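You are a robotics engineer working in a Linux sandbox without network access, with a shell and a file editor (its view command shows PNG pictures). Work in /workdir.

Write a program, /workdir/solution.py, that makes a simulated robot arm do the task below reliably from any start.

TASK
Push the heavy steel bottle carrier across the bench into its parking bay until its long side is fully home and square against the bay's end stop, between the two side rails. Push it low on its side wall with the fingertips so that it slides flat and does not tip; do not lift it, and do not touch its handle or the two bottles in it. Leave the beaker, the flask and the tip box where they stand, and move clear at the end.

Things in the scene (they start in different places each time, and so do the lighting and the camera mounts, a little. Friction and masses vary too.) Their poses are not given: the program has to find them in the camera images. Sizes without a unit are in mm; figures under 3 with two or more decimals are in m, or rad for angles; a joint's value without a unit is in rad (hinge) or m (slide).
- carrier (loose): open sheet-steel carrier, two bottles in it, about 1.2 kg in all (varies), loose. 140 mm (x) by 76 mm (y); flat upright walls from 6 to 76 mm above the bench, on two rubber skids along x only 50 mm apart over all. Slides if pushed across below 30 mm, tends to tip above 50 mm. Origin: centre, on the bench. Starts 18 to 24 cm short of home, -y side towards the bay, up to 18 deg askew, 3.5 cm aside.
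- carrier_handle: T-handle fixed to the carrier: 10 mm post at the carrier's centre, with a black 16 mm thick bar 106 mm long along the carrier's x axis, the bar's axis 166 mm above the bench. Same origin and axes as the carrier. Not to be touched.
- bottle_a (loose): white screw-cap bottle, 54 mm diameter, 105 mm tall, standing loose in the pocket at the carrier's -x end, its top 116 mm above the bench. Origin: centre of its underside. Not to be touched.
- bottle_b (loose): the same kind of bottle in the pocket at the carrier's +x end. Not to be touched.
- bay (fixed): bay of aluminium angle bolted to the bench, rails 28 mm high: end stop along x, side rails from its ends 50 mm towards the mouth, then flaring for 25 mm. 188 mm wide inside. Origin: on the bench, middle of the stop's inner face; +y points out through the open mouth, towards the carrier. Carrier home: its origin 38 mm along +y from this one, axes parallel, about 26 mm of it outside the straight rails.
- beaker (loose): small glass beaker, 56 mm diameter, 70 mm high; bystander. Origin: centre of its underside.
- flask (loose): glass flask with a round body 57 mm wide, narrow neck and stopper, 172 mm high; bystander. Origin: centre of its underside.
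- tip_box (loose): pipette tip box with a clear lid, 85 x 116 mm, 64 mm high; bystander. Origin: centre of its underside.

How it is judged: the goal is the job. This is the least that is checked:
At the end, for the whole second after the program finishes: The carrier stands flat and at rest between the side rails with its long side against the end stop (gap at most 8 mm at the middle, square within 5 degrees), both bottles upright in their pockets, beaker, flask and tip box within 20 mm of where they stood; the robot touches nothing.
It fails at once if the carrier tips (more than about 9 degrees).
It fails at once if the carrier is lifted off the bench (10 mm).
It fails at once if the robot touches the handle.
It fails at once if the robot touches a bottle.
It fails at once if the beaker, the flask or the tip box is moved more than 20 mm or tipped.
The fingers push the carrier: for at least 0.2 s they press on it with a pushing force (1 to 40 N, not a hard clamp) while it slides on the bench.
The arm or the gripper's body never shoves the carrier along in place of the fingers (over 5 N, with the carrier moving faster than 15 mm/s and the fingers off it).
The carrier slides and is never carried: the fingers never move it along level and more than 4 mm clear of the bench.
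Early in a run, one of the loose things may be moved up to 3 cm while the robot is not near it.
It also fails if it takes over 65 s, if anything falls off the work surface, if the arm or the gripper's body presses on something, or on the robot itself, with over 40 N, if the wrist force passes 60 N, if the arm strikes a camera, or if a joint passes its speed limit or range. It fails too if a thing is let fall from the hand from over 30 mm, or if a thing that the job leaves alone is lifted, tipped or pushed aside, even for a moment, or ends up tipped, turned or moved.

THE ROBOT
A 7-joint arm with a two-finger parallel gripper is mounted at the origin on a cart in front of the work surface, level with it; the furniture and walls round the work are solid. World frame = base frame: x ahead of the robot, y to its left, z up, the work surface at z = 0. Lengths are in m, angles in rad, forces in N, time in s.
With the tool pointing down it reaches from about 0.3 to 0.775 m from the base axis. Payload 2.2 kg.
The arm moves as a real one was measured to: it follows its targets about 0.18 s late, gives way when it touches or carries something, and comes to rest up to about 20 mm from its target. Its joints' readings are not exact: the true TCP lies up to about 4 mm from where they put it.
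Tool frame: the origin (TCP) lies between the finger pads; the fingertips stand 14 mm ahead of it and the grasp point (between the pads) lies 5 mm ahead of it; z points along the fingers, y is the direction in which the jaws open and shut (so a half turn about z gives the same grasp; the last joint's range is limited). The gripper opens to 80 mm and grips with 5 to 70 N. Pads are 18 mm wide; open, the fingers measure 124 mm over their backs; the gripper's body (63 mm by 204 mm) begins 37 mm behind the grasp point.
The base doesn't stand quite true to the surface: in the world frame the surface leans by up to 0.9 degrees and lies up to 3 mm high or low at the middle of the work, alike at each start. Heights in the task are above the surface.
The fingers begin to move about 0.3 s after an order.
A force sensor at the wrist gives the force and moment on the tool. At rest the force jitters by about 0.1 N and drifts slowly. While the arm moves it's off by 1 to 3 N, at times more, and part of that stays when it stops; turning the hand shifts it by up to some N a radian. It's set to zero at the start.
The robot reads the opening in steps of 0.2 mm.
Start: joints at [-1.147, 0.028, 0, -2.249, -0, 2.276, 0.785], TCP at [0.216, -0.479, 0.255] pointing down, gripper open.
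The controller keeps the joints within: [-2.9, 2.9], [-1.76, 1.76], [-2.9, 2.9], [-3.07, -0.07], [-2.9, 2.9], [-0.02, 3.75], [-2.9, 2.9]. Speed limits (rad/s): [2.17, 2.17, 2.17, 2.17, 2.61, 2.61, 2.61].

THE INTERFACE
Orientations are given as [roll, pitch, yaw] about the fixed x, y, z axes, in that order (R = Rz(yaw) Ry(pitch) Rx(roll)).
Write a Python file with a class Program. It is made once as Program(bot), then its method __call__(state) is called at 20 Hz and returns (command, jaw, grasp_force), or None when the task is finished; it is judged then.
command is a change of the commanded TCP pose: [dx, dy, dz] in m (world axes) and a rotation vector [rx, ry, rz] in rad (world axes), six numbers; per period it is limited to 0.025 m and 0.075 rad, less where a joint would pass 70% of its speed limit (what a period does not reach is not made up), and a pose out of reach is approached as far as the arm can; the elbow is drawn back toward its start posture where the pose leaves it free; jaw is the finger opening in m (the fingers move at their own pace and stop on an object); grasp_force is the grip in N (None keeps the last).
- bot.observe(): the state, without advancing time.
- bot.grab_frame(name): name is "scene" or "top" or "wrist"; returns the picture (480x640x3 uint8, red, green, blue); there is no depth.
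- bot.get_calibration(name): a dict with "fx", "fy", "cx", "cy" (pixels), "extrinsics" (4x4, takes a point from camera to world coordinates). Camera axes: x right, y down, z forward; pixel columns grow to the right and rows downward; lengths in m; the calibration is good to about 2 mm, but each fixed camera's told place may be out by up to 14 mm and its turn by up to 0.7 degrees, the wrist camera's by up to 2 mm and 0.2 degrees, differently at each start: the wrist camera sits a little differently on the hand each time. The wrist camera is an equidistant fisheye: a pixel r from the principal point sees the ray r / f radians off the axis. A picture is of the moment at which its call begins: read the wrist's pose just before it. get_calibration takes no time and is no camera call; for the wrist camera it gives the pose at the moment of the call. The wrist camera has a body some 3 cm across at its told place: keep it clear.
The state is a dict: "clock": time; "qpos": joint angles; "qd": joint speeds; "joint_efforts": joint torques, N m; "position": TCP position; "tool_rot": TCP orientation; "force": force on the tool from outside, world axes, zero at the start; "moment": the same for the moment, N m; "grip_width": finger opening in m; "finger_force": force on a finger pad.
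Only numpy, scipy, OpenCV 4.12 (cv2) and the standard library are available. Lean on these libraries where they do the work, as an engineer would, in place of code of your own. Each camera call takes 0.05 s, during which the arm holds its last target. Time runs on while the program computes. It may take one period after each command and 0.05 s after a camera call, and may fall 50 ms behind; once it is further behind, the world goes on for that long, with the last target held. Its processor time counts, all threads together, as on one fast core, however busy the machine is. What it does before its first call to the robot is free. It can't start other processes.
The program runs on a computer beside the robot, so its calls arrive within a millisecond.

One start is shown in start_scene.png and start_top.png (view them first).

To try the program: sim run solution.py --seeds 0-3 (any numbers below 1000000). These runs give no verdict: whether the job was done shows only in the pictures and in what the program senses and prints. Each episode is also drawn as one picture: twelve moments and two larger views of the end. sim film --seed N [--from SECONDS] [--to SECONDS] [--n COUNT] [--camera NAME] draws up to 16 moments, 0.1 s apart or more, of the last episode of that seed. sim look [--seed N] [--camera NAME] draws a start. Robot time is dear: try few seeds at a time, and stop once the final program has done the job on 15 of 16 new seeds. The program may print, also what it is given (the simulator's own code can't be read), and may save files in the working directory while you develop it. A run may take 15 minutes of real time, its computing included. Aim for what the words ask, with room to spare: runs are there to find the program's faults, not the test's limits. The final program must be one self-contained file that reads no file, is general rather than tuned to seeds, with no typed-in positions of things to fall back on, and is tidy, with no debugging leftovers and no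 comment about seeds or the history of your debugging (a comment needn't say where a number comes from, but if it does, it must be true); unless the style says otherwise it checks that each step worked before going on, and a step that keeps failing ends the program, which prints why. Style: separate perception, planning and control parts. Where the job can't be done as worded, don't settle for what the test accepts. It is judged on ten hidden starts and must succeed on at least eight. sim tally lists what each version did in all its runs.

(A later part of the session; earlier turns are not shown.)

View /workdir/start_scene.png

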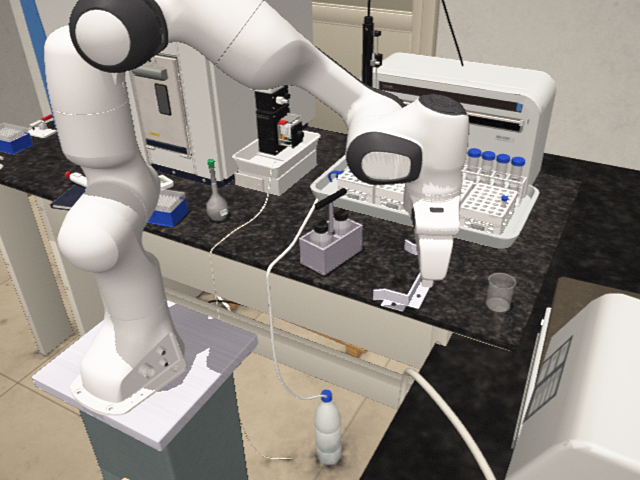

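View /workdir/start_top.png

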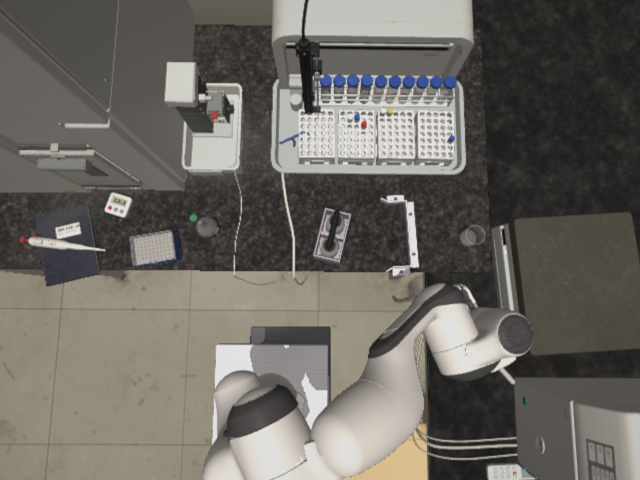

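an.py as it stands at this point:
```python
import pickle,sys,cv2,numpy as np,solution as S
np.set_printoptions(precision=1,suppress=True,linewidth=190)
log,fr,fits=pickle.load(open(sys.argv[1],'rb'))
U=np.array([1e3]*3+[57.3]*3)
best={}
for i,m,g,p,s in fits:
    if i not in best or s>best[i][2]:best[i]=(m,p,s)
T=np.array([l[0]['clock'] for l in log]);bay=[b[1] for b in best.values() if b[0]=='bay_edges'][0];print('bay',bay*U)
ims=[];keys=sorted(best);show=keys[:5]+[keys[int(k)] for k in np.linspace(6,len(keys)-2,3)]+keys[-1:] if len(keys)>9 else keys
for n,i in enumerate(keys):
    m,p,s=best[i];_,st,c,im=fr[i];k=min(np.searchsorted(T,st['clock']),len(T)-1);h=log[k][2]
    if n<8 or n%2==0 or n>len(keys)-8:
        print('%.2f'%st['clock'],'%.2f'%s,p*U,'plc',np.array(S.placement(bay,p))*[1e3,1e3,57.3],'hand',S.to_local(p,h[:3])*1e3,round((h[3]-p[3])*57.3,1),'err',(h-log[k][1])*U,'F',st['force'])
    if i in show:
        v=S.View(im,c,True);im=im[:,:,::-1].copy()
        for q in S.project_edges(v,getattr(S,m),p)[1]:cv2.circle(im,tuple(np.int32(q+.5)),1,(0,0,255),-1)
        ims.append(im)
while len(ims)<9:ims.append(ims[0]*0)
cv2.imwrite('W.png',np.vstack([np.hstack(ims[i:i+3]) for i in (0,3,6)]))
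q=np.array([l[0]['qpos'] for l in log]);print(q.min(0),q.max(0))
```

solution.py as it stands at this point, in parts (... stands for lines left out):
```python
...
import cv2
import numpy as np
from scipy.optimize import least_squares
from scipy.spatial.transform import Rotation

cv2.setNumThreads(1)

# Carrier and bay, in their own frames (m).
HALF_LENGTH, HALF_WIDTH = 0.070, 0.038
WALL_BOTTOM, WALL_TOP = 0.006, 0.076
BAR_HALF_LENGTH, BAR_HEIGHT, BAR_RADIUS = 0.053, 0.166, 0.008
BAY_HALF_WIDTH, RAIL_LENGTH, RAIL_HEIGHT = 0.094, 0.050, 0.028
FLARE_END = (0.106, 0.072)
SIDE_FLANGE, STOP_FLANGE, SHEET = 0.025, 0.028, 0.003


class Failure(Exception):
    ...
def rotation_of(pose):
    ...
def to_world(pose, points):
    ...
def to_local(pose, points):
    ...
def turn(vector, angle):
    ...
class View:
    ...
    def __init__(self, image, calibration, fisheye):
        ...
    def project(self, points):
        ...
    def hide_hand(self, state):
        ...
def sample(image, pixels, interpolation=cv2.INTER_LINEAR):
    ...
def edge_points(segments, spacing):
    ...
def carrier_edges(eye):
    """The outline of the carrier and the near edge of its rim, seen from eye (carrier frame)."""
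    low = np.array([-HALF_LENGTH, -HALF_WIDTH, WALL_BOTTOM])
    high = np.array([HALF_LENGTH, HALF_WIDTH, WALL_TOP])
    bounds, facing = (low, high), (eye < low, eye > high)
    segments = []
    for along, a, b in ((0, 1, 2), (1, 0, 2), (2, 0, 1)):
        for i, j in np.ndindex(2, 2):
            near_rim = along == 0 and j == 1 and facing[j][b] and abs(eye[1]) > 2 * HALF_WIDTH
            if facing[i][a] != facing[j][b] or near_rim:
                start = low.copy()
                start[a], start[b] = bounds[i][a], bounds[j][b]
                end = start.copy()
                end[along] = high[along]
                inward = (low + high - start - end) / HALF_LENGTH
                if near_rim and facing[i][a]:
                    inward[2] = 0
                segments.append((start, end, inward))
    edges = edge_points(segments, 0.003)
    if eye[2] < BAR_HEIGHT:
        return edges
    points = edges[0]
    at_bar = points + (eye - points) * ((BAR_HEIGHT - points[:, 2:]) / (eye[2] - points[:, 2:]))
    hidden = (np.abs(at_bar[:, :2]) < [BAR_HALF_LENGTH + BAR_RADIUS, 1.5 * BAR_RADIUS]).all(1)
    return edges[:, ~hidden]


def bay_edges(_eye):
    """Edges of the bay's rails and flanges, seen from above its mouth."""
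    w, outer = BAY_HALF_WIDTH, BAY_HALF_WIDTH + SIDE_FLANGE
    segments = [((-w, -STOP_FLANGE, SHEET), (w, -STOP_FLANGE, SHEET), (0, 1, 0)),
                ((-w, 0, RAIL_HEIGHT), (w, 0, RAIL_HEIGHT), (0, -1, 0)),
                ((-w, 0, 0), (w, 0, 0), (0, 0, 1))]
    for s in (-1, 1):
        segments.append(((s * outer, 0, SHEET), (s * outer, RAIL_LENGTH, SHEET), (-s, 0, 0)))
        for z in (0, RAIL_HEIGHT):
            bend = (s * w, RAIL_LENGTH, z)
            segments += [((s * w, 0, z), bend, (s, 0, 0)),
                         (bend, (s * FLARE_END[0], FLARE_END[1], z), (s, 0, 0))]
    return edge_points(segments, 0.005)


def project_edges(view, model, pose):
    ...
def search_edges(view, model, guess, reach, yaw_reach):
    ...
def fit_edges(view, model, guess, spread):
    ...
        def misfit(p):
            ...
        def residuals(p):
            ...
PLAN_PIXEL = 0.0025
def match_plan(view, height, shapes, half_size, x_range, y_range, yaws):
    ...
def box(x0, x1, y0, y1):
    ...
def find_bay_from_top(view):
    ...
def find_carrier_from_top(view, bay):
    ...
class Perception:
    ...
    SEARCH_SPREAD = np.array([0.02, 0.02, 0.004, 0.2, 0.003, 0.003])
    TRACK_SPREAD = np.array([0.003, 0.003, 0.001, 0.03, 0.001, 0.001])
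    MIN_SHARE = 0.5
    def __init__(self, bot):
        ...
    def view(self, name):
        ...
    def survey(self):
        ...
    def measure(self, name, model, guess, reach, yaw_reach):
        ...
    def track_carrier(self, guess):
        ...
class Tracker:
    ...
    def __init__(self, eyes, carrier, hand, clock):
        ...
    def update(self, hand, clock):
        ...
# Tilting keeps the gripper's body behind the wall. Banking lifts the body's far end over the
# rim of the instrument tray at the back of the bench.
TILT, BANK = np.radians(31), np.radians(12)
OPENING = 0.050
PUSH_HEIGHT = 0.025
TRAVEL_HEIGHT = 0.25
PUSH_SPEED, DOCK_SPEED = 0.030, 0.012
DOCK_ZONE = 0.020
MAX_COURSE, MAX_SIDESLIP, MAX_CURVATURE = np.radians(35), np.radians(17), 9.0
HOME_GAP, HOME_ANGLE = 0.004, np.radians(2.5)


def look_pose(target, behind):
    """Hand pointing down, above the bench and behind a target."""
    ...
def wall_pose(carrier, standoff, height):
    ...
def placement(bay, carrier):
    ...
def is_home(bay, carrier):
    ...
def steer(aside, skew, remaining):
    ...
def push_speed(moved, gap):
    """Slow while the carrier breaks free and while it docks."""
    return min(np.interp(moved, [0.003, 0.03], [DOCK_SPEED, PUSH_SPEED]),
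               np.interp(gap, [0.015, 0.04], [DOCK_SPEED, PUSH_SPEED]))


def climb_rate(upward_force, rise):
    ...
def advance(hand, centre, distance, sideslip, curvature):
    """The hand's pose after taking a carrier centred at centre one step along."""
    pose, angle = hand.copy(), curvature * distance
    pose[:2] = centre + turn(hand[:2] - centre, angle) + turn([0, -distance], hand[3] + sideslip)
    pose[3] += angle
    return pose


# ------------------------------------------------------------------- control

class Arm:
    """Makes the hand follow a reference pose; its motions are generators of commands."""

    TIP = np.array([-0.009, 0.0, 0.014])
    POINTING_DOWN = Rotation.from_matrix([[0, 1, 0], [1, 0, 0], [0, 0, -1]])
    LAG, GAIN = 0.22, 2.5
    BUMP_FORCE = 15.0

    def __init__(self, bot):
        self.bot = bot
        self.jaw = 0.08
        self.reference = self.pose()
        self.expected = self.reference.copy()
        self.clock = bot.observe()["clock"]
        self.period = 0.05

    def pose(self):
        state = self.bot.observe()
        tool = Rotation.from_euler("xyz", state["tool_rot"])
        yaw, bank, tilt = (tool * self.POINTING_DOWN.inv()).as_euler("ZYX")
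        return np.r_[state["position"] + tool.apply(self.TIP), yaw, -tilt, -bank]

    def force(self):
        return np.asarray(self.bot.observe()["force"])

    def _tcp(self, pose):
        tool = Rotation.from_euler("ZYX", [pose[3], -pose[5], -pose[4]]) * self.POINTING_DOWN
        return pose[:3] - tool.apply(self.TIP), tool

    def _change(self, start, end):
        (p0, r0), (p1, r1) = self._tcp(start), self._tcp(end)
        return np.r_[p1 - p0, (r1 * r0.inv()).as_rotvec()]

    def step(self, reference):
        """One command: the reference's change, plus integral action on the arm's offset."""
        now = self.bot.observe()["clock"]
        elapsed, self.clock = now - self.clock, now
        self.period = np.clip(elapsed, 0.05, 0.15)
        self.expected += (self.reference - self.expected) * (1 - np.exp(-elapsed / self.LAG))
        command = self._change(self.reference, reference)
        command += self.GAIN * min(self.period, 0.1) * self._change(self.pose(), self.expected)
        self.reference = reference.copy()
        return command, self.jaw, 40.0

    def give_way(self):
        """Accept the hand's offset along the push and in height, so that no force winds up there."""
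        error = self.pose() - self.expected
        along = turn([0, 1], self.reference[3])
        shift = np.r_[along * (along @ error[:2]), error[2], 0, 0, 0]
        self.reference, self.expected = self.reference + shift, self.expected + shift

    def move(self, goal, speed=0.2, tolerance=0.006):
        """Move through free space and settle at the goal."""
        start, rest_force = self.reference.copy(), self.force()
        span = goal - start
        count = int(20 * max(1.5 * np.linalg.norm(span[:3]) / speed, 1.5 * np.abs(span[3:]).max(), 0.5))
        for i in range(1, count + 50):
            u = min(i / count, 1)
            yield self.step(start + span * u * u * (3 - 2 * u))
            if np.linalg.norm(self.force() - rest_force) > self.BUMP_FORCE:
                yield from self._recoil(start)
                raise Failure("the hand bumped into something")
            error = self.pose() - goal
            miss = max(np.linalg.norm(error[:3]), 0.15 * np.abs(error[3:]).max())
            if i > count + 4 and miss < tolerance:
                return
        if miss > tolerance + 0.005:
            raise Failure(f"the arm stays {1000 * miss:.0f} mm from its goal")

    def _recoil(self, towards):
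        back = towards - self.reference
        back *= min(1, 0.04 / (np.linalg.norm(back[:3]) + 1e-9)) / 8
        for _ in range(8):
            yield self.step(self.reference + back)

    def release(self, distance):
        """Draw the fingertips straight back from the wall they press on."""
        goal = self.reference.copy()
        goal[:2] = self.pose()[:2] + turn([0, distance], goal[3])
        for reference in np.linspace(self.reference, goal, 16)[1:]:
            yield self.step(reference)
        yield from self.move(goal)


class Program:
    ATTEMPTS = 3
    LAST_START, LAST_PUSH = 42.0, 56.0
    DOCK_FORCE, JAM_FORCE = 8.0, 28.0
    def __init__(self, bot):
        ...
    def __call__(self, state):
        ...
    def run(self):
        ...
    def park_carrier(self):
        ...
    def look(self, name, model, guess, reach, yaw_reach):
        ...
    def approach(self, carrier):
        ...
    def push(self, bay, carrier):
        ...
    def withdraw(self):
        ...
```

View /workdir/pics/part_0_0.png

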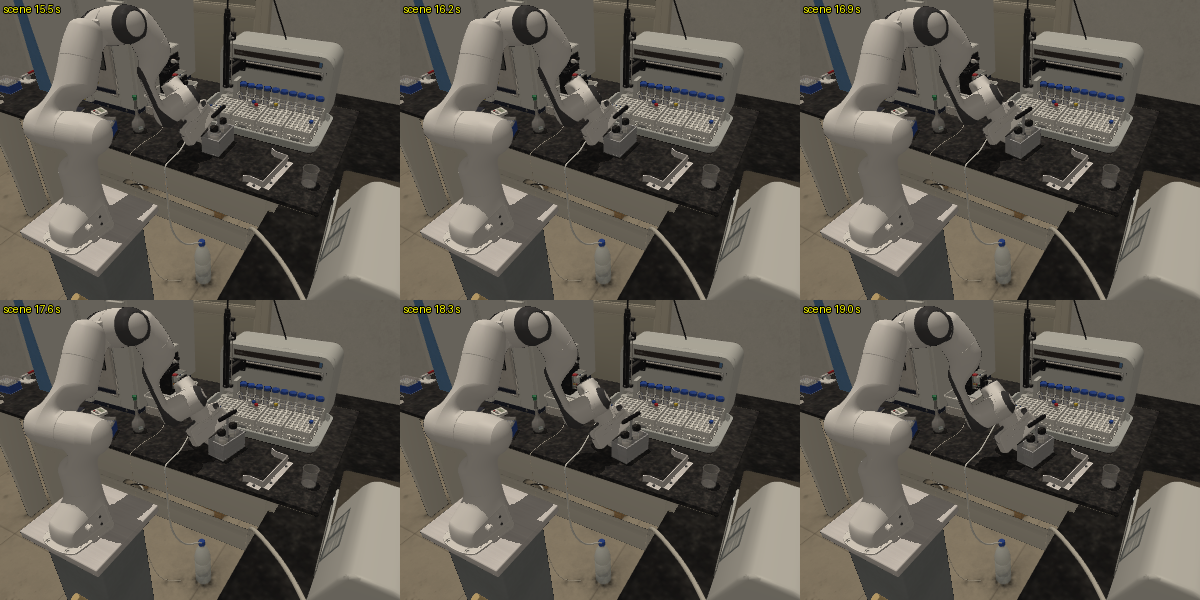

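```bash
cd /workdir; python3 - <<'E'
s=open('solution.py').read()
def rep(a,b):
    global s
    assert s.count(a)==1,a
    s=s.replace(a,b)
rep("WALL_BOTTOM, WALL_TOP = 0.006, 0.076","WALL_BOTTOM, WALL_TOP, BOTTLE_TOP = 0.006, 0.076, 0.116")
a=s.index("    if eye[2] < BAR_HEIGHT:");b=s.index("def bay_edges")
s=s[:a]+'''    points = edges[0]
    # Sight lines to the far half cross the middle plane, where the bottles and the bar stand.
    far = points[:, 1] * eye[1] < 0
    share = np.abs(points[:, 1]) / (np.abs(points[:, 1]) + abs(eye[1]))
    x, _, z = (points + (eye - points) * share[:, None]).T
    behind_bottles = (z < BOTTLE_TOP + 0.01) & (np.abs(x) < HALF_LENGTH - 0.005)
    behind_bar = (np.abs(z - BAR_HEIGHT) < 3 * BAR_RADIUS) & (np.abs(x) < BAR_HALF_LENGTH + BAR_RADIUS)
    return edges[:, ~(far & (behind_bottles | behind_bar))]


'''+s[b:]
rep("    BUMP_FORCE = 15.0\n","    BUMP_FORCE, DRIFT_PER_RADIAN = 12.0, 8.0\n")
rep('''        for i in range(1, count + 50):''','''        force_limit = self.BUMP_FORCE + self.DRIFT_PER_RADIAN * np.linalg.norm(span[3:])
        for i in range(1, count + 50):''')
rep("rest_force) > self.BUMP_FORCE:","rest_force) > force_limit:")
rep("DOCK_ZONE = 0.020","DOCK_ZONE = 0.025")
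rep("42.0, 56.0","41.0, 55.0")
rep("np.interp(gap, [0.015, 0.04]","np.interp(gap, [0.018, 0.04]")
open('solution.py','w').write(s)
E
cat > chk.py <<'E'
import pickle,sys,numpy as np,solution as S
np.set_printoptions(precision=1,suppress=True,linewidth=190)
def fk(q):
    a=[0,0,0,.0825,-.0825,0,.088,0];d=[.333,0,.316,0,.384,0,0,.107];al=np.pi/2*np.array([0,-1,1,1,-1,1,1,0]);T=np.eye(4);o=[]
    for A,D,L,Q in zip(a,d,al,list(q)+[0]):
        c,s,C,Sn=np.cos(Q),np.sin(Q),np.cos(L),np.sin(L)
        T=T@np.array([[c,-s,0,A],[s*C,c*C,-Sn,-D*Sn],[s*Sn,c*Sn,C,D*C],[0,0,0,1]]);o.append(T)
    return o
def spheres(q):
    o=fk(q);P=[]
    for k,p,r in [(4,(0,0,-.22),.06),(4,(0,.06,-.12),.04),(4,(0,.08,-.06),.04),(4,(0,.075,0),.055),(4,(0,0,0),.06),(5,(.088,0,0),.055),(5,(.088,.03,0),.05),(6,(0,0,.08),.05),(6,(.04,.04,.08),.03)]:
        P.append(np.r_[(o[k]@np.r_[p,1])[:3],r])
    return np.array(P)
for f in sys.argv[1:]:
    log,fr,fits=pickle.load(open(f,'rb'))
    P=np.concatenate([spheres(l[0]['qpos']) for l in log[::3]])
    dz=np.maximum(P[:,2]-.172,0);r=P[:,3]+.02;m=dz<r
    ymax=(P[m,1]+np.sqrt(r[m]**2-dz[m]**2)).max()
    by={}
    for i,mn,g,p,s in fits:by.setdefault(i,[]).append((s,p,mn))
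    out=[];tr=[];pose=[]
    for i,L in by.items():
        L.sort(key=lambda x:-x[0])
        if len(L)>1:
            o=[s for s,p,_ in L if np.linalg.norm(p[:3]-L[0][1][:3])>.005];out.append('%.2f/%.2f'%(L[0][0],max(o+[0])));pose.append(L[0][1])
        else:tr.append((L[0][0],fr[i][1],L[0][1]))
    T=np.array([l[0]['clock'] for l in log]);F0=tr[0][1]['force'];H=[];Fz=[];Fy=[]
    for s,st,p in tr:
        h=log[min(np.searchsorted(T,st['clock']),len(T)-1)][2];H.append(np.r_[S.to_local(p,h[:3])*1e3,(h[3]-p[3])*57.3]);Fz.append(st['force'][2]-F0[2]);Fy.append(np.linalg.norm((st['force']-F0)[:2]))
    H=np.array(H);far=max((l[2][0]+.094*np.cos(l[2][3])-.035*np.sin(l[2][3])) for l in log if l[2][2]<.04)
    v=S.View(fr[0][3],fr[0][2],False);b=S.find_bay_from_top(v);c=S.find_carrier_from_top(v,b)
    print(f,'shares',out,'track min %.2f'%min(t[0] for t in tr),'| arm y reach (+20mm) %.0f'%(ymax*1e3),'far corner x %.0f'%(far*1e3))
    print('    start',pose[1][:2]*1e3,'top',np.array(S.placement(b,c))*[1e3,1e3,57.3],'look',np.array(S.placement(pose[0],pose[1]))*[1e3,1e3,57.3],'look->close',(pose[4]-pose[1])[:3]*1e3,'slip',H[:,0].min().round(1),H[:,0].max().round(1),'h',H[:,2].min().round(1),H[:,2].max().round(1),'dyaw',abs(H[:,3]).max().round(1),'Fz',np.percentile(Fz,[0,50,100]),'Fxy',np.percentile(Fy,[50,100]),'stop gap %.1f'%(S.placement(pose[0],tr[-1][2])[1]*1e3))
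E
cat solution.py tail.py > dev.py; sim run dev.py --seeds 1,4,5,6,7,8 | tee out.txt; python3 chk.py $(grep -o 'rec/.*pkl' out.txt)
```

```text
seed 1: ran (31.94 s, 0.39 s of it while the program computed)
  peaks (forces smoothed over 0.04 s; joint_speed as a share of its limit): {'wrist_N': 15.26, 'joint_speed': 0.73}
  printed:
    felt the end stop; gap 0.3 mm, skew -0.3 deg, -3.1 mm aside
    The carrier is home.
    rec/1313.pkl
seed 4: ran (29.81 s, 0.41 s of it while the program computed)
  peaks (forces smoothed over 0.04 s; joint_speed as a share of its limit): {'wrist_N': 18.13, 'joint_speed': 0.71}
  printed:
    felt the end stop; gap 0.5 mm, skew -0.4 deg, -2.1 mm aside
    The carrier is home.
    rec/1312.pkl
seed 5: ran (29.38 s, 0.33 s of it while the program computed)
  peaks (forces smoothed over 0.04 s; joint_speed as a share of its limit): {'wrist_N': 19.39, 'joint_speed': 0.71}
  printed:
    felt the end stop; gap -0.1 mm, skew -0.3 deg, -4.5 mm aside
    The carrier is home.
    rec/1318.pkl
seed 6: ran (29.99 s, 0.39 s of it while the program computed)
  peaks (forces smoothed over 0.04 s; joint_speed as a share of its limit): {'wrist_N': 18.23, 'joint_speed': 0.71}
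  printed:
    felt the end stop; gap -0.1 mm, skew -0.2 deg, -0.7 mm aside
    The carrier is home.
    rec/1316.pkl
seed 7: ran (32.74 s, 0.44 s of it while the program computed)
  peaks (forces smoothed over 0.04 s; joint_speed as a share of its limit): {'wrist_N': 18.45, 'joint_speed': 0.72}
  printed:
    felt the end stop; gap -0.0 mm, skew -0.1 deg, -0.9 mm aside
    The carrier is home.
    rec/1346.pkl
seed 8: ran (32.47 s, 0.42 s of it while the program computed)
  peaks (forces smoothed over 0.04 s; joint_speed as a share of its limit): {'wrist_N': 19.54, 'joint_speed': 0.72}
  printed:
    felt the end stop; gap 0.2 mm, skew -0.3 deg, -1.1 mm aside
    The carrier is home.
    rec/1349.pkl
seed 1 drawn, picture: /workdir/pics/film_16_1.png
seed 4 drawn, picture: /workdir/pics/film_16_4.png
seed 5 drawn, picture: /workdir/pics/film_16_5.png
seed 6 drawn, picture: /workdir/pics/film_16_6.png
seed 7 drawn, picture: /workdir/pics/film_16_7.png
seed 8 drawn, picture: /workdir/pics/film_16_8.png
6 run
rec/1313.pkl shares ['0.98/0.62', '0.94/0.56', '0.86/0.57', '0.98/0.67', '0.94/0.00', '0.98/0.61'] track min 0.72 | arm y reach (+20mm) 98 far corner x 561
    start [ 436.3 -152.2] top [-14.5 206.6  -2.3] look [-16.1 207.2  -3.5] look->close [0.7 8.6 0.4] slip 0.1 2.0 h 23.8 24.6 dyaw 1.1 Fz [-0.6  0.5  2.1] Fxy [ 6.7 14.4] stop gap 7.7
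rec/1312.pkl shares ['0.97/0.52', '1.00/0.59', '0.89/0.59', '1.00/0.96', '0.96/0.93', '0.97/0.61'] track min 0.82 | arm y reach (+20mm) 67 far corner x 667
    start [ 542.5 -192.3] top [ -7.7 205.2  -9.2] look [ -2.  206.2 -11.4] look->close [2.2 6.4 0.3] slip -1.4 0.3 h 25.0 25.6 dyaw 2.1 Fz [-2.5  0.6  4.9] Fxy [ 8.8 17.7] stop gap 8.4
rec/1318.pkl shares ['0.97/0.56', '0.93/0.58', '0.83/0.62', '0.91/0.91', '0.84/0.00', '0.90/0.63'] track min 0.73 | arm y reach (+20mm) 90 far corner x 609
    start [ 483.2 -159. ] top [-42.7 206.4 -16. ] look [-44.4 206.2 -15.8] look->close [ 2.   6.  -0.2] slip 1.6 3.8 h 23.7 26.1 dyaw 2.2 Fz [-2.7  0.5  4.3] Fxy [ 9.2 18. ] stop gap 8.0
rec/1316.pkl shares ['0.97/0.69', '0.98/0.56', '0.85/0.66', '0.96/0.00', '0.96/0.00', '0.99/0.78'] track min 0.81 | arm y reach (+20mm) 61 far corner x 644
    start [ 528.7 -191.2] top [ 26.3 226.3  -4.6] look [ 27.9 220.7  -6.1] look->close [ 1.7  8.6 -0.7] slip 1.3 3.0 h 24.9 26.2 dyaw 0.6 Fz [-0.3  1.4  5.3] Fxy [ 7.9 15.8] stop gap 9.5
rec/1346.pkl shares ['0.98/0.60', '0.89/0.56', '0.89/0.67', '0.96/0.84', '0.88/0.00', '0.88/0.52'] track min 0.75 | arm y reach (+20mm) 123 far corner x 601
    start [ 497.8 -125.5] top [ -9.8 239.5  11.5] look [ -8.9 234.4  11. ] look->close [ 0.2  8.6 -0.9] slip -0.1 1.8 h 24.3 25.4 dyaw 0.5 Fz [0.  1.6 4. ] Fxy [ 9.8 17.8] stop gap 8.4
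rec/1349.pkl shares ['0.99/0.70', '0.97/0.66', '0.84/0.77', '0.96/0.92', '0.96/0.00', '0.97/0.64'] track min 0.82 | arm y reach (+20mm) 107 far corner x 577
    start [ 478.7 -145. ] top [ 19.6 210.8  -4.6] look [ 20.5 206.1  -4.6] look->close [ 0.4  7.9 -0.8] slip 0.9 2.1 h 24.2 25.3 dyaw 1.0 Fz [-0.6  1.2  7.7] Fxy [ 8.3 17.4] stop gap 7.9
```

```bash
cd /workdir; python3 - <<'E'
import pickle,numpy as np
np.set_printoptions(precision=1,suppress=True,linewidth=190)
U=np.array([1e3]*3+[57.3]*3)
for f in (1312,1318,1349):
    log,fr,fits=pickle.load(open('rec/%d.pkl'%f,'rb'))
    for i,m,g,p,s in fits:
        if i in(3,4,5):print(f,i,g*U,p*U,round(s,2))
log,fr,fits=pickle.load(open('rec/1312.pkl','rb'))
for st,r,h in log[::3]:
    if 9<st['clock']<19:print(round(st['clock'],2),h*U,st['force'],st['moment']*10,round(st['finger_force'],1))
E
python3 an.py rec/1318.pkl >/dev/null
```

View /workdir/W.png

```text
1312 3 [ 542.5 -192.3   -1.7  -20.1    0.    -0.6] [ 545.8 -185.6    0.3  -21.    -0.2   -0.4] 0.89
1312 3 [ 545.5 -189.3   -1.7  -22.4    0.    -0.6] [ 545.8 -185.4    0.3  -21.    -0.2   -0.4] 0.89
1312 3 [ 557.5 -192.3   -1.7  -20.1    0.    -0.6] [ 565.3 -192.     1.1  -21.2   -0.2   -0.6] 0.59
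1312 3 [ 533.5 -183.3   -1.7  -22.4    0.    -0.6] [ 532.7 -179.5    1.   -21.2   -0.2   -0.6] 0.58
1312 3 [ 569.5 -198.3   -1.7  -20.1    0.    -0.6] [ 572.  -194.3    1.3  -21.2   -0.2   -0.6] 0.51
1312 4 [ 545.8 -185.6    0.3  -21.    -0.2   -0.4] [ 544.9 -186.2   -1.2  -20.9   -0.3   -0.3] 0.96
1312 4 [ 545.8 -182.6    0.3  -21.    -0.2   -0.4] [ 544.9 -186.2   -1.2  -20.9   -0.3   -0.3] 0.96
1312 4 [ 554.8 -191.6    0.3  -18.7   -0.2   -0.4] [ 556.1 -188.1   -0.   -21.    -0.2   -0.4] 0.61
1312 4 [ 536.8 -194.6    0.3  -21.    -0.2   -0.4] [ 540.5 -191.1    0.3  -21.    -0.3   -0.4] 1.0
1312 5 [ 540.5 -191.1    0.3  -21.    -0.3   -0.4] [ 540.7 -189.4   -3.6  -20.9   -0.3   -0.3] 0.93
1312 5 [ 540.5 -188.1    0.3  -21.    -0.3   -0.4] [ 544.8 -185.8   -1.4  -20.8   -0.3   -0.3] 0.96
1318 3 [ 483.2 -159.    -1.2  -21.2    0.    -0.4] [ 486.5 -149.9    1.8  -22.2   -0.3   -0.4] 0.83
1318 3 [ 486.2 -156.    -1.2  -23.5    0.    -0.4] [ 486.4 -149.9    1.7  -22.2   -0.3   -0.4] 0.81
1318 3 [ 504.2 -162.    -1.2  -23.5    0.    -0.4] [ 500.6 -155.4    2.   -22.3   -0.2   -0.4] 0.62
1318 3 [ 474.2 -150.    -1.2  -23.5    0.    -0.4] [ 466.2 -141.6    1.7  -22.5   -0.1   -0.4] 0.56
1318 3 [ 459.2 -144.    -1.2  -23.5    0.    -0.4] [ 457.9 -138.2    1.6  -22.6   -0.1   -0.4] 0.53
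1318 4 [ 486.5 -149.9    1.8  -22.2   -0.3   -0.4] [ 485.5 -153.7   -1.4  -22.2   -0.3   -0.3] 0.91
1318 4 [ 486.5 -146.9    1.8  -22.2   -0.3   -0.4] [ 485.5 -153.7   -1.4  -22.3   -0.4   -0.3] 0.91
1318 4 [ 495.5 -155.9    1.8  -19.9   -0.3   -0.4] [ 496.5 -152.4    1.5  -22.4   -0.3   -0.4] 0.69
1318 4 [ 480.5 -158.9    1.8  -19.9   -0.3   -0.4] [ 481.  -158.4   -4.6  -22.4   -0.3   -0.4] 0.91
1318 5 [ 485.5 -153.7   -1.4  -22.2   -0.3   -0.3] [ 485.2 -153.    -1.4  -22.4   -0.4   -0.3] 0.84
1318 5 [ 485.5 -153.7   -1.4  -22.2   -0.3   -0.3] [ 485.2 -153.    -1.4  -22.4   -0.4   -0.3] 0.84
1349 3 [ 478.7 -145.     0.8   -1.2    0.    -0.4] [ 481.9 -135.5    1.7   -1.7   -0.2   -0.4] 0.84
1349 3 [ 481.7 -136.     0.8   -1.2    0.    -0.4] [ 481.9 -135.5    1.7   -1.8   -0.2   -0.3] 0.84
1349 3 [ 469.7 -136.     0.8   -1.2    0.    -0.4] [ 474.1 -134.7    2.1   -1.7   -0.2   -0.4] 0.75
1349 3 [ 493.7 -136.     0.8   -1.2    0.    -0.4] [ 487.4 -135.1    2.1   -1.9   -0.1   -0.4] 0.77
1349 3 [ 457.7 -136.     0.8   -1.2    0.    -0.4] [ 457.4 -134.3    1.9   -1.9   -0.1   -0.4] 0.52
1349 4 [ 481.9 -135.5    1.7   -1.7   -0.2   -0.4] [ 479.6 -137.4   -0.3   -1.8   -0.2   -0.4] 0.96
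1349 4 [ 478.9 -132.5    1.7   -1.7   -0.2   -0.4] [ 479.6 -137.3   -0.3   -1.9   -0.2   -0.4] 0.96
1349 4 [ 490.9 -132.5    1.7   -1.7   -0.2   -0.4] [ 492.3 -133.6    1.9   -1.9   -0.2   -0.4] 0.62
1349 4 [ 481.9 -144.5    1.7    0.6   -0.2   -0.4] [ 482.3 -142.8   -3.    -1.8   -0.2   -0.4] 0.92
1349 5 [ 479.6 -137.4   -0.3   -1.8   -0.2   -0.4] [ 479.1 -137.    -0.1   -1.9   -0.3   -0.3] 0.96
1349 5 [ 479.6 -137.4   -0.3   -1.8   -0.2   -0.4] [ 479.1 -137.    -0.1   -1.9   -0.3   -0.3] 0.96
9.26 [ 578.3 -109.2  100.6  -19.7   31.1   12.3] [5.6 2.1 0.5] [ 8.4 -1.1  1.4] 0.0
9.41 [ 578.4 -110.2  101.5  -19.7   31.2   12.5] [5.5 2.4 0.5] [ 8.4 -1.   1.5] 0.0
9.56 [ 577.4 -112.4  100.6  -19.9   31.5   12.6] [5.7 1.8 1.1] [ 8.2 -1.1  1.5] 0.0
9.71 [ 574.4 -114.8   92.   -20.3   31.4   12.4] [5.5 2.  1.5] [ 8.3 -1.1  1.4] 0.0
9.86 [ 570.6 -117.9   75.8  -20.7   31.1   12.1] [4.9 1.6 1. ] [ 8.3 -1.3  1.4] 0.0
10.01 [ 566.4 -121.3   58.3  -21.1   30.9   11.7] [5.1 1.6 0.2] [ 8.4 -1.1  1.2] 0.0
10.16 [ 563.  -124.1   45.4  -21.3   30.7   11.5] [ 5.   1.7 -0.2] [ 8.3 -1.3  1.4] 0.0
10.31 [ 561.9 -125.6   40.1  -21.2   30.8   11.5] [ 5.2  1.7 -0.2] [ 8.3 -1.   1.2] 0.0
10.46 [ 564.3 -125.7   41.8  -21.    31.    11.8] [5.1 1.8 0.2] [ 8.2 -1.2  1.4] 0.0
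10.66 [ 568.6 -125.1   45.2  -20.7   31.1   12.3] [5.4 2.1 0.1] [ 8.5 -1.1  1.5] 0.0
10.81 [ 569.3 -125.8   46.2  -20.6   31.3   12.5] [ 5.4  2.  -0.2] [ 8.7 -1.   1.4] 0.0
10.96 [ 569.  -128.5   45.8  -20.7   31.4   12.6] [5.8 2.4 0.5] [ 8.6 -1.   1.4] 0.0
11.11 [ 568.  -132.8   42.4  -20.8   31.4   12.6] [5.4 2.2 0.3] [ 8.3 -1.1  1.3] 0.0
11.26 [ 566.1 -137.7   36.5  -21.    31.3   12.5] [5.3 2.4 0.4] [ 8.5 -1.   1.4] 0.0
11.41 [ 564.1 -142.2   30.5  -21.1   31.2   12.4] [ 5.3  2.4 -0.1] [ 8.5 -1.1  1.3] 0.0
11.56 [ 562.4 -145.8   26.1  -21.2   31.2   12.3] [ 5.3  2.1 -0.1] [ 8.5 -1.2  1.4] 0.0
11.71 [ 560.5 -148.    23.9  -21.2   31.1   12.3] [ 5.9  2.1 -0.1] [ 8.4 -1.3  1.5] 0.0
11.86 [ 559.3 -148.1   23.4  -21.3   31.    12.3] [5.8 1.9 0.2] [ 8.4 -1.1  1.5] 0.0
12.01 [ 559.  -146.9   23.4  -21.3   31.1   12.3] [5.8 1.9 0.3] [ 8.4 -1.2  1.5] 0.0
12.16 [ 558.7 -146.    23.4  -21.3   31.1   12.3] [5.8 2.2 0.2] [ 8.6 -1.2  1.5] 0.0
12.31 [ 558.3 -146.2   23.4  -21.4   31.1   12.4] [5.8 2.1 0.1] [ 8.6 -1.2  1.5] 0.0
12.46 [ 557.8 -147.    23.5  -21.3   31.1   12.3] [5.8 2.2 0.1] [ 8.5 -1.2  1.4] 0.0
12.66 [ 557.5 -148.1   23.6  -21.2   31.1   12.2] [5.7 2.4 0.3] [ 8.3 -1.2  1.4] 0.0
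12.86 [ 557.3 -148.9   23.5  -21.    31.    12.1] [5.7 3.1 0.5] [ 9.9 -1.4  1.8] 0.5
13.06 [ 557.1 -149.2   23.5  -20.8   30.9   12.1] [5.6 4.  0.5] [11.3 -1.7  2. ] 1.0
13.26 [ 556.9 -149.6   23.6  -20.6   30.7   12.1] [6.5 5.4 0.3] [13.8 -2.8  3.1] 1.6
13.46 [ 556.8 -149.8   23.6  -20.6   30.6   12.1] [7.  6.3 0.2] [15.5 -3.6  4.1] 2.1
13.66 [ 556.6 -149.9   23.7  -20.6   30.6   12.1] [ 7.8  7.  -0.3] [17.7 -4.9  5.1] 2.6
13.86 [ 556.5 -150.    23.7  -20.6   30.5   12.2] [ 8.9  7.8 -1.2] [20.1 -6.6  6.5] 3.1
14.06 [ 556.4 -150.2   23.9  -20.6   30.5   12.2] [ 9.4  8.7 -1.3] [21.7 -7.7  7.6] 3.6
14.26 [ 554.9 -153.    24.   -20.8   30.7   12.1] [ 9.4  7.8 -1.9] [20.8 -7.5  6.9] 3.2
14.46 [ 553.2 -155.9   23.9  -21.    30.8   12.1] [ 9.4  7.6 -1.3] [20.6 -8.   6.9] 3.3
14.66 [ 552.9 -156.8   23.6  -20.5   30.6   12.1] [9.1 9.5 1.2] [20.5 -7.2  5.5] 4.0
14.86 [ 552.9 -156.9   23.3  -19.7   30.3   12.1] [ 8.7 10.9  3.1] [21.1 -6.1  3.9] 4.7
15.06 [ 552.7 -156.9   23.3  -18.5   30.4   12.2] [ 8.1 11.2  3.8] [21.4 -4.5  1.9] 4.7
15.26 [ 550.3 -160.7   23.3  -17.1   30.9   12.1] [ 8.1 11.8  3.8] [22.1 -4.1  2.9] 5.0
15.46 [ 548.3 -164.9   23.3  -15.7   31.1   12. ] [ 7.3 11.9  3.3] [22.  -4.3  3.5] 4.8
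15.66 [ 546.2 -169.8   23.4  -14.5   31.1   11.9] [ 7.6 11.   2.1] [22.1 -4.1  3.9] 4.6
15.86 [ 544.2 -175.1   23.4  -13.5   31.2   11.9] [ 7.4 10.7  2. ] [22.1 -3.7  4.1] 4.5
16.06 [ 541.8 -181.1   23.6  -12.7   31.2   11.8] [ 7.2  9.7 -0.2] [22.4 -4.   5. ] 4.0
16.26 [ 538.3 -188.6   23.9  -12.    31.3   11.7] [ 7.3  8.5 -2.3] [22.2 -3.4  5.1] 3.4
16.46 [ 535.6 -195.4   23.9  -11.5   31.2   11.7] [ 7.2  9.1 -1.7] [22.8 -2.8  4.8] 3.4
16.66 [ 534.2 -201.7   23.8  -11.1   30.9   11.8] [ 6.7  9.7 -1.3] [22.9 -1.6  3.6] 3.7
16.86 [ 533.5 -207.6   23.7  -10.8   30.8   11.9] [ 6.  10.5  0. ] [23.  -0.3  2.9] 4.0
17.06 [ 532.7 -213.5   23.7  -10.4   30.7   12. ] [ 6.1 11.   0.4] [23.  -0.4  3.2] 4.1
17.26 [ 531.7 -219.8   23.7  -10.1   30.7   12. ] [ 6.5 10.4  0.4] [22.9 -1.   3.9] 4.1
17.46 [ 530.3 -226.3   23.7   -9.8   30.7   11.9] [ 7.1 10.2  0.3] [22.6 -1.7  4.6] 4.1
17.66 [ 528.9 -232.6   23.7   -9.6   30.7   11.9] [ 7.3 10.8  0.6] [22.7 -1.6  4.7] 4.2
17.86 [ 528.1 -239.3   23.7   -9.5   30.8   11.9] [ 6.1 11.1  1.2] [22.7 -0.7  3.9] 4.3
18.06 [ 527.6 -246.2   23.8   -9.4   30.9   11.9] [ 5.9 11.   1.6] [22.7 -0.   3.3] 4.3
18.26 [ 527.1 -253.3   23.8   -9.3   31.    11.9] [ 5.9 10.9  0.6] [22.8  0.2  3.3] 4.3
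18.46 [ 526.6 -260.5   23.9   -9.1   31.    12. ] [ 5.5 11.4  1.5] [22.7  0.2  3.5] 4.3
18.66 [ 525.9 -267.6   23.9   -9.    31.1   12. ] [ 5.5 11.4  1.2] [22.7 -0.1  3.6] 4.3
18.86 [ 525.1 -274.8   23.9   -8.8   31.1   12. ] [ 5.8 11.   1.1] [22.7 -0.3  3.8] 4.3
```

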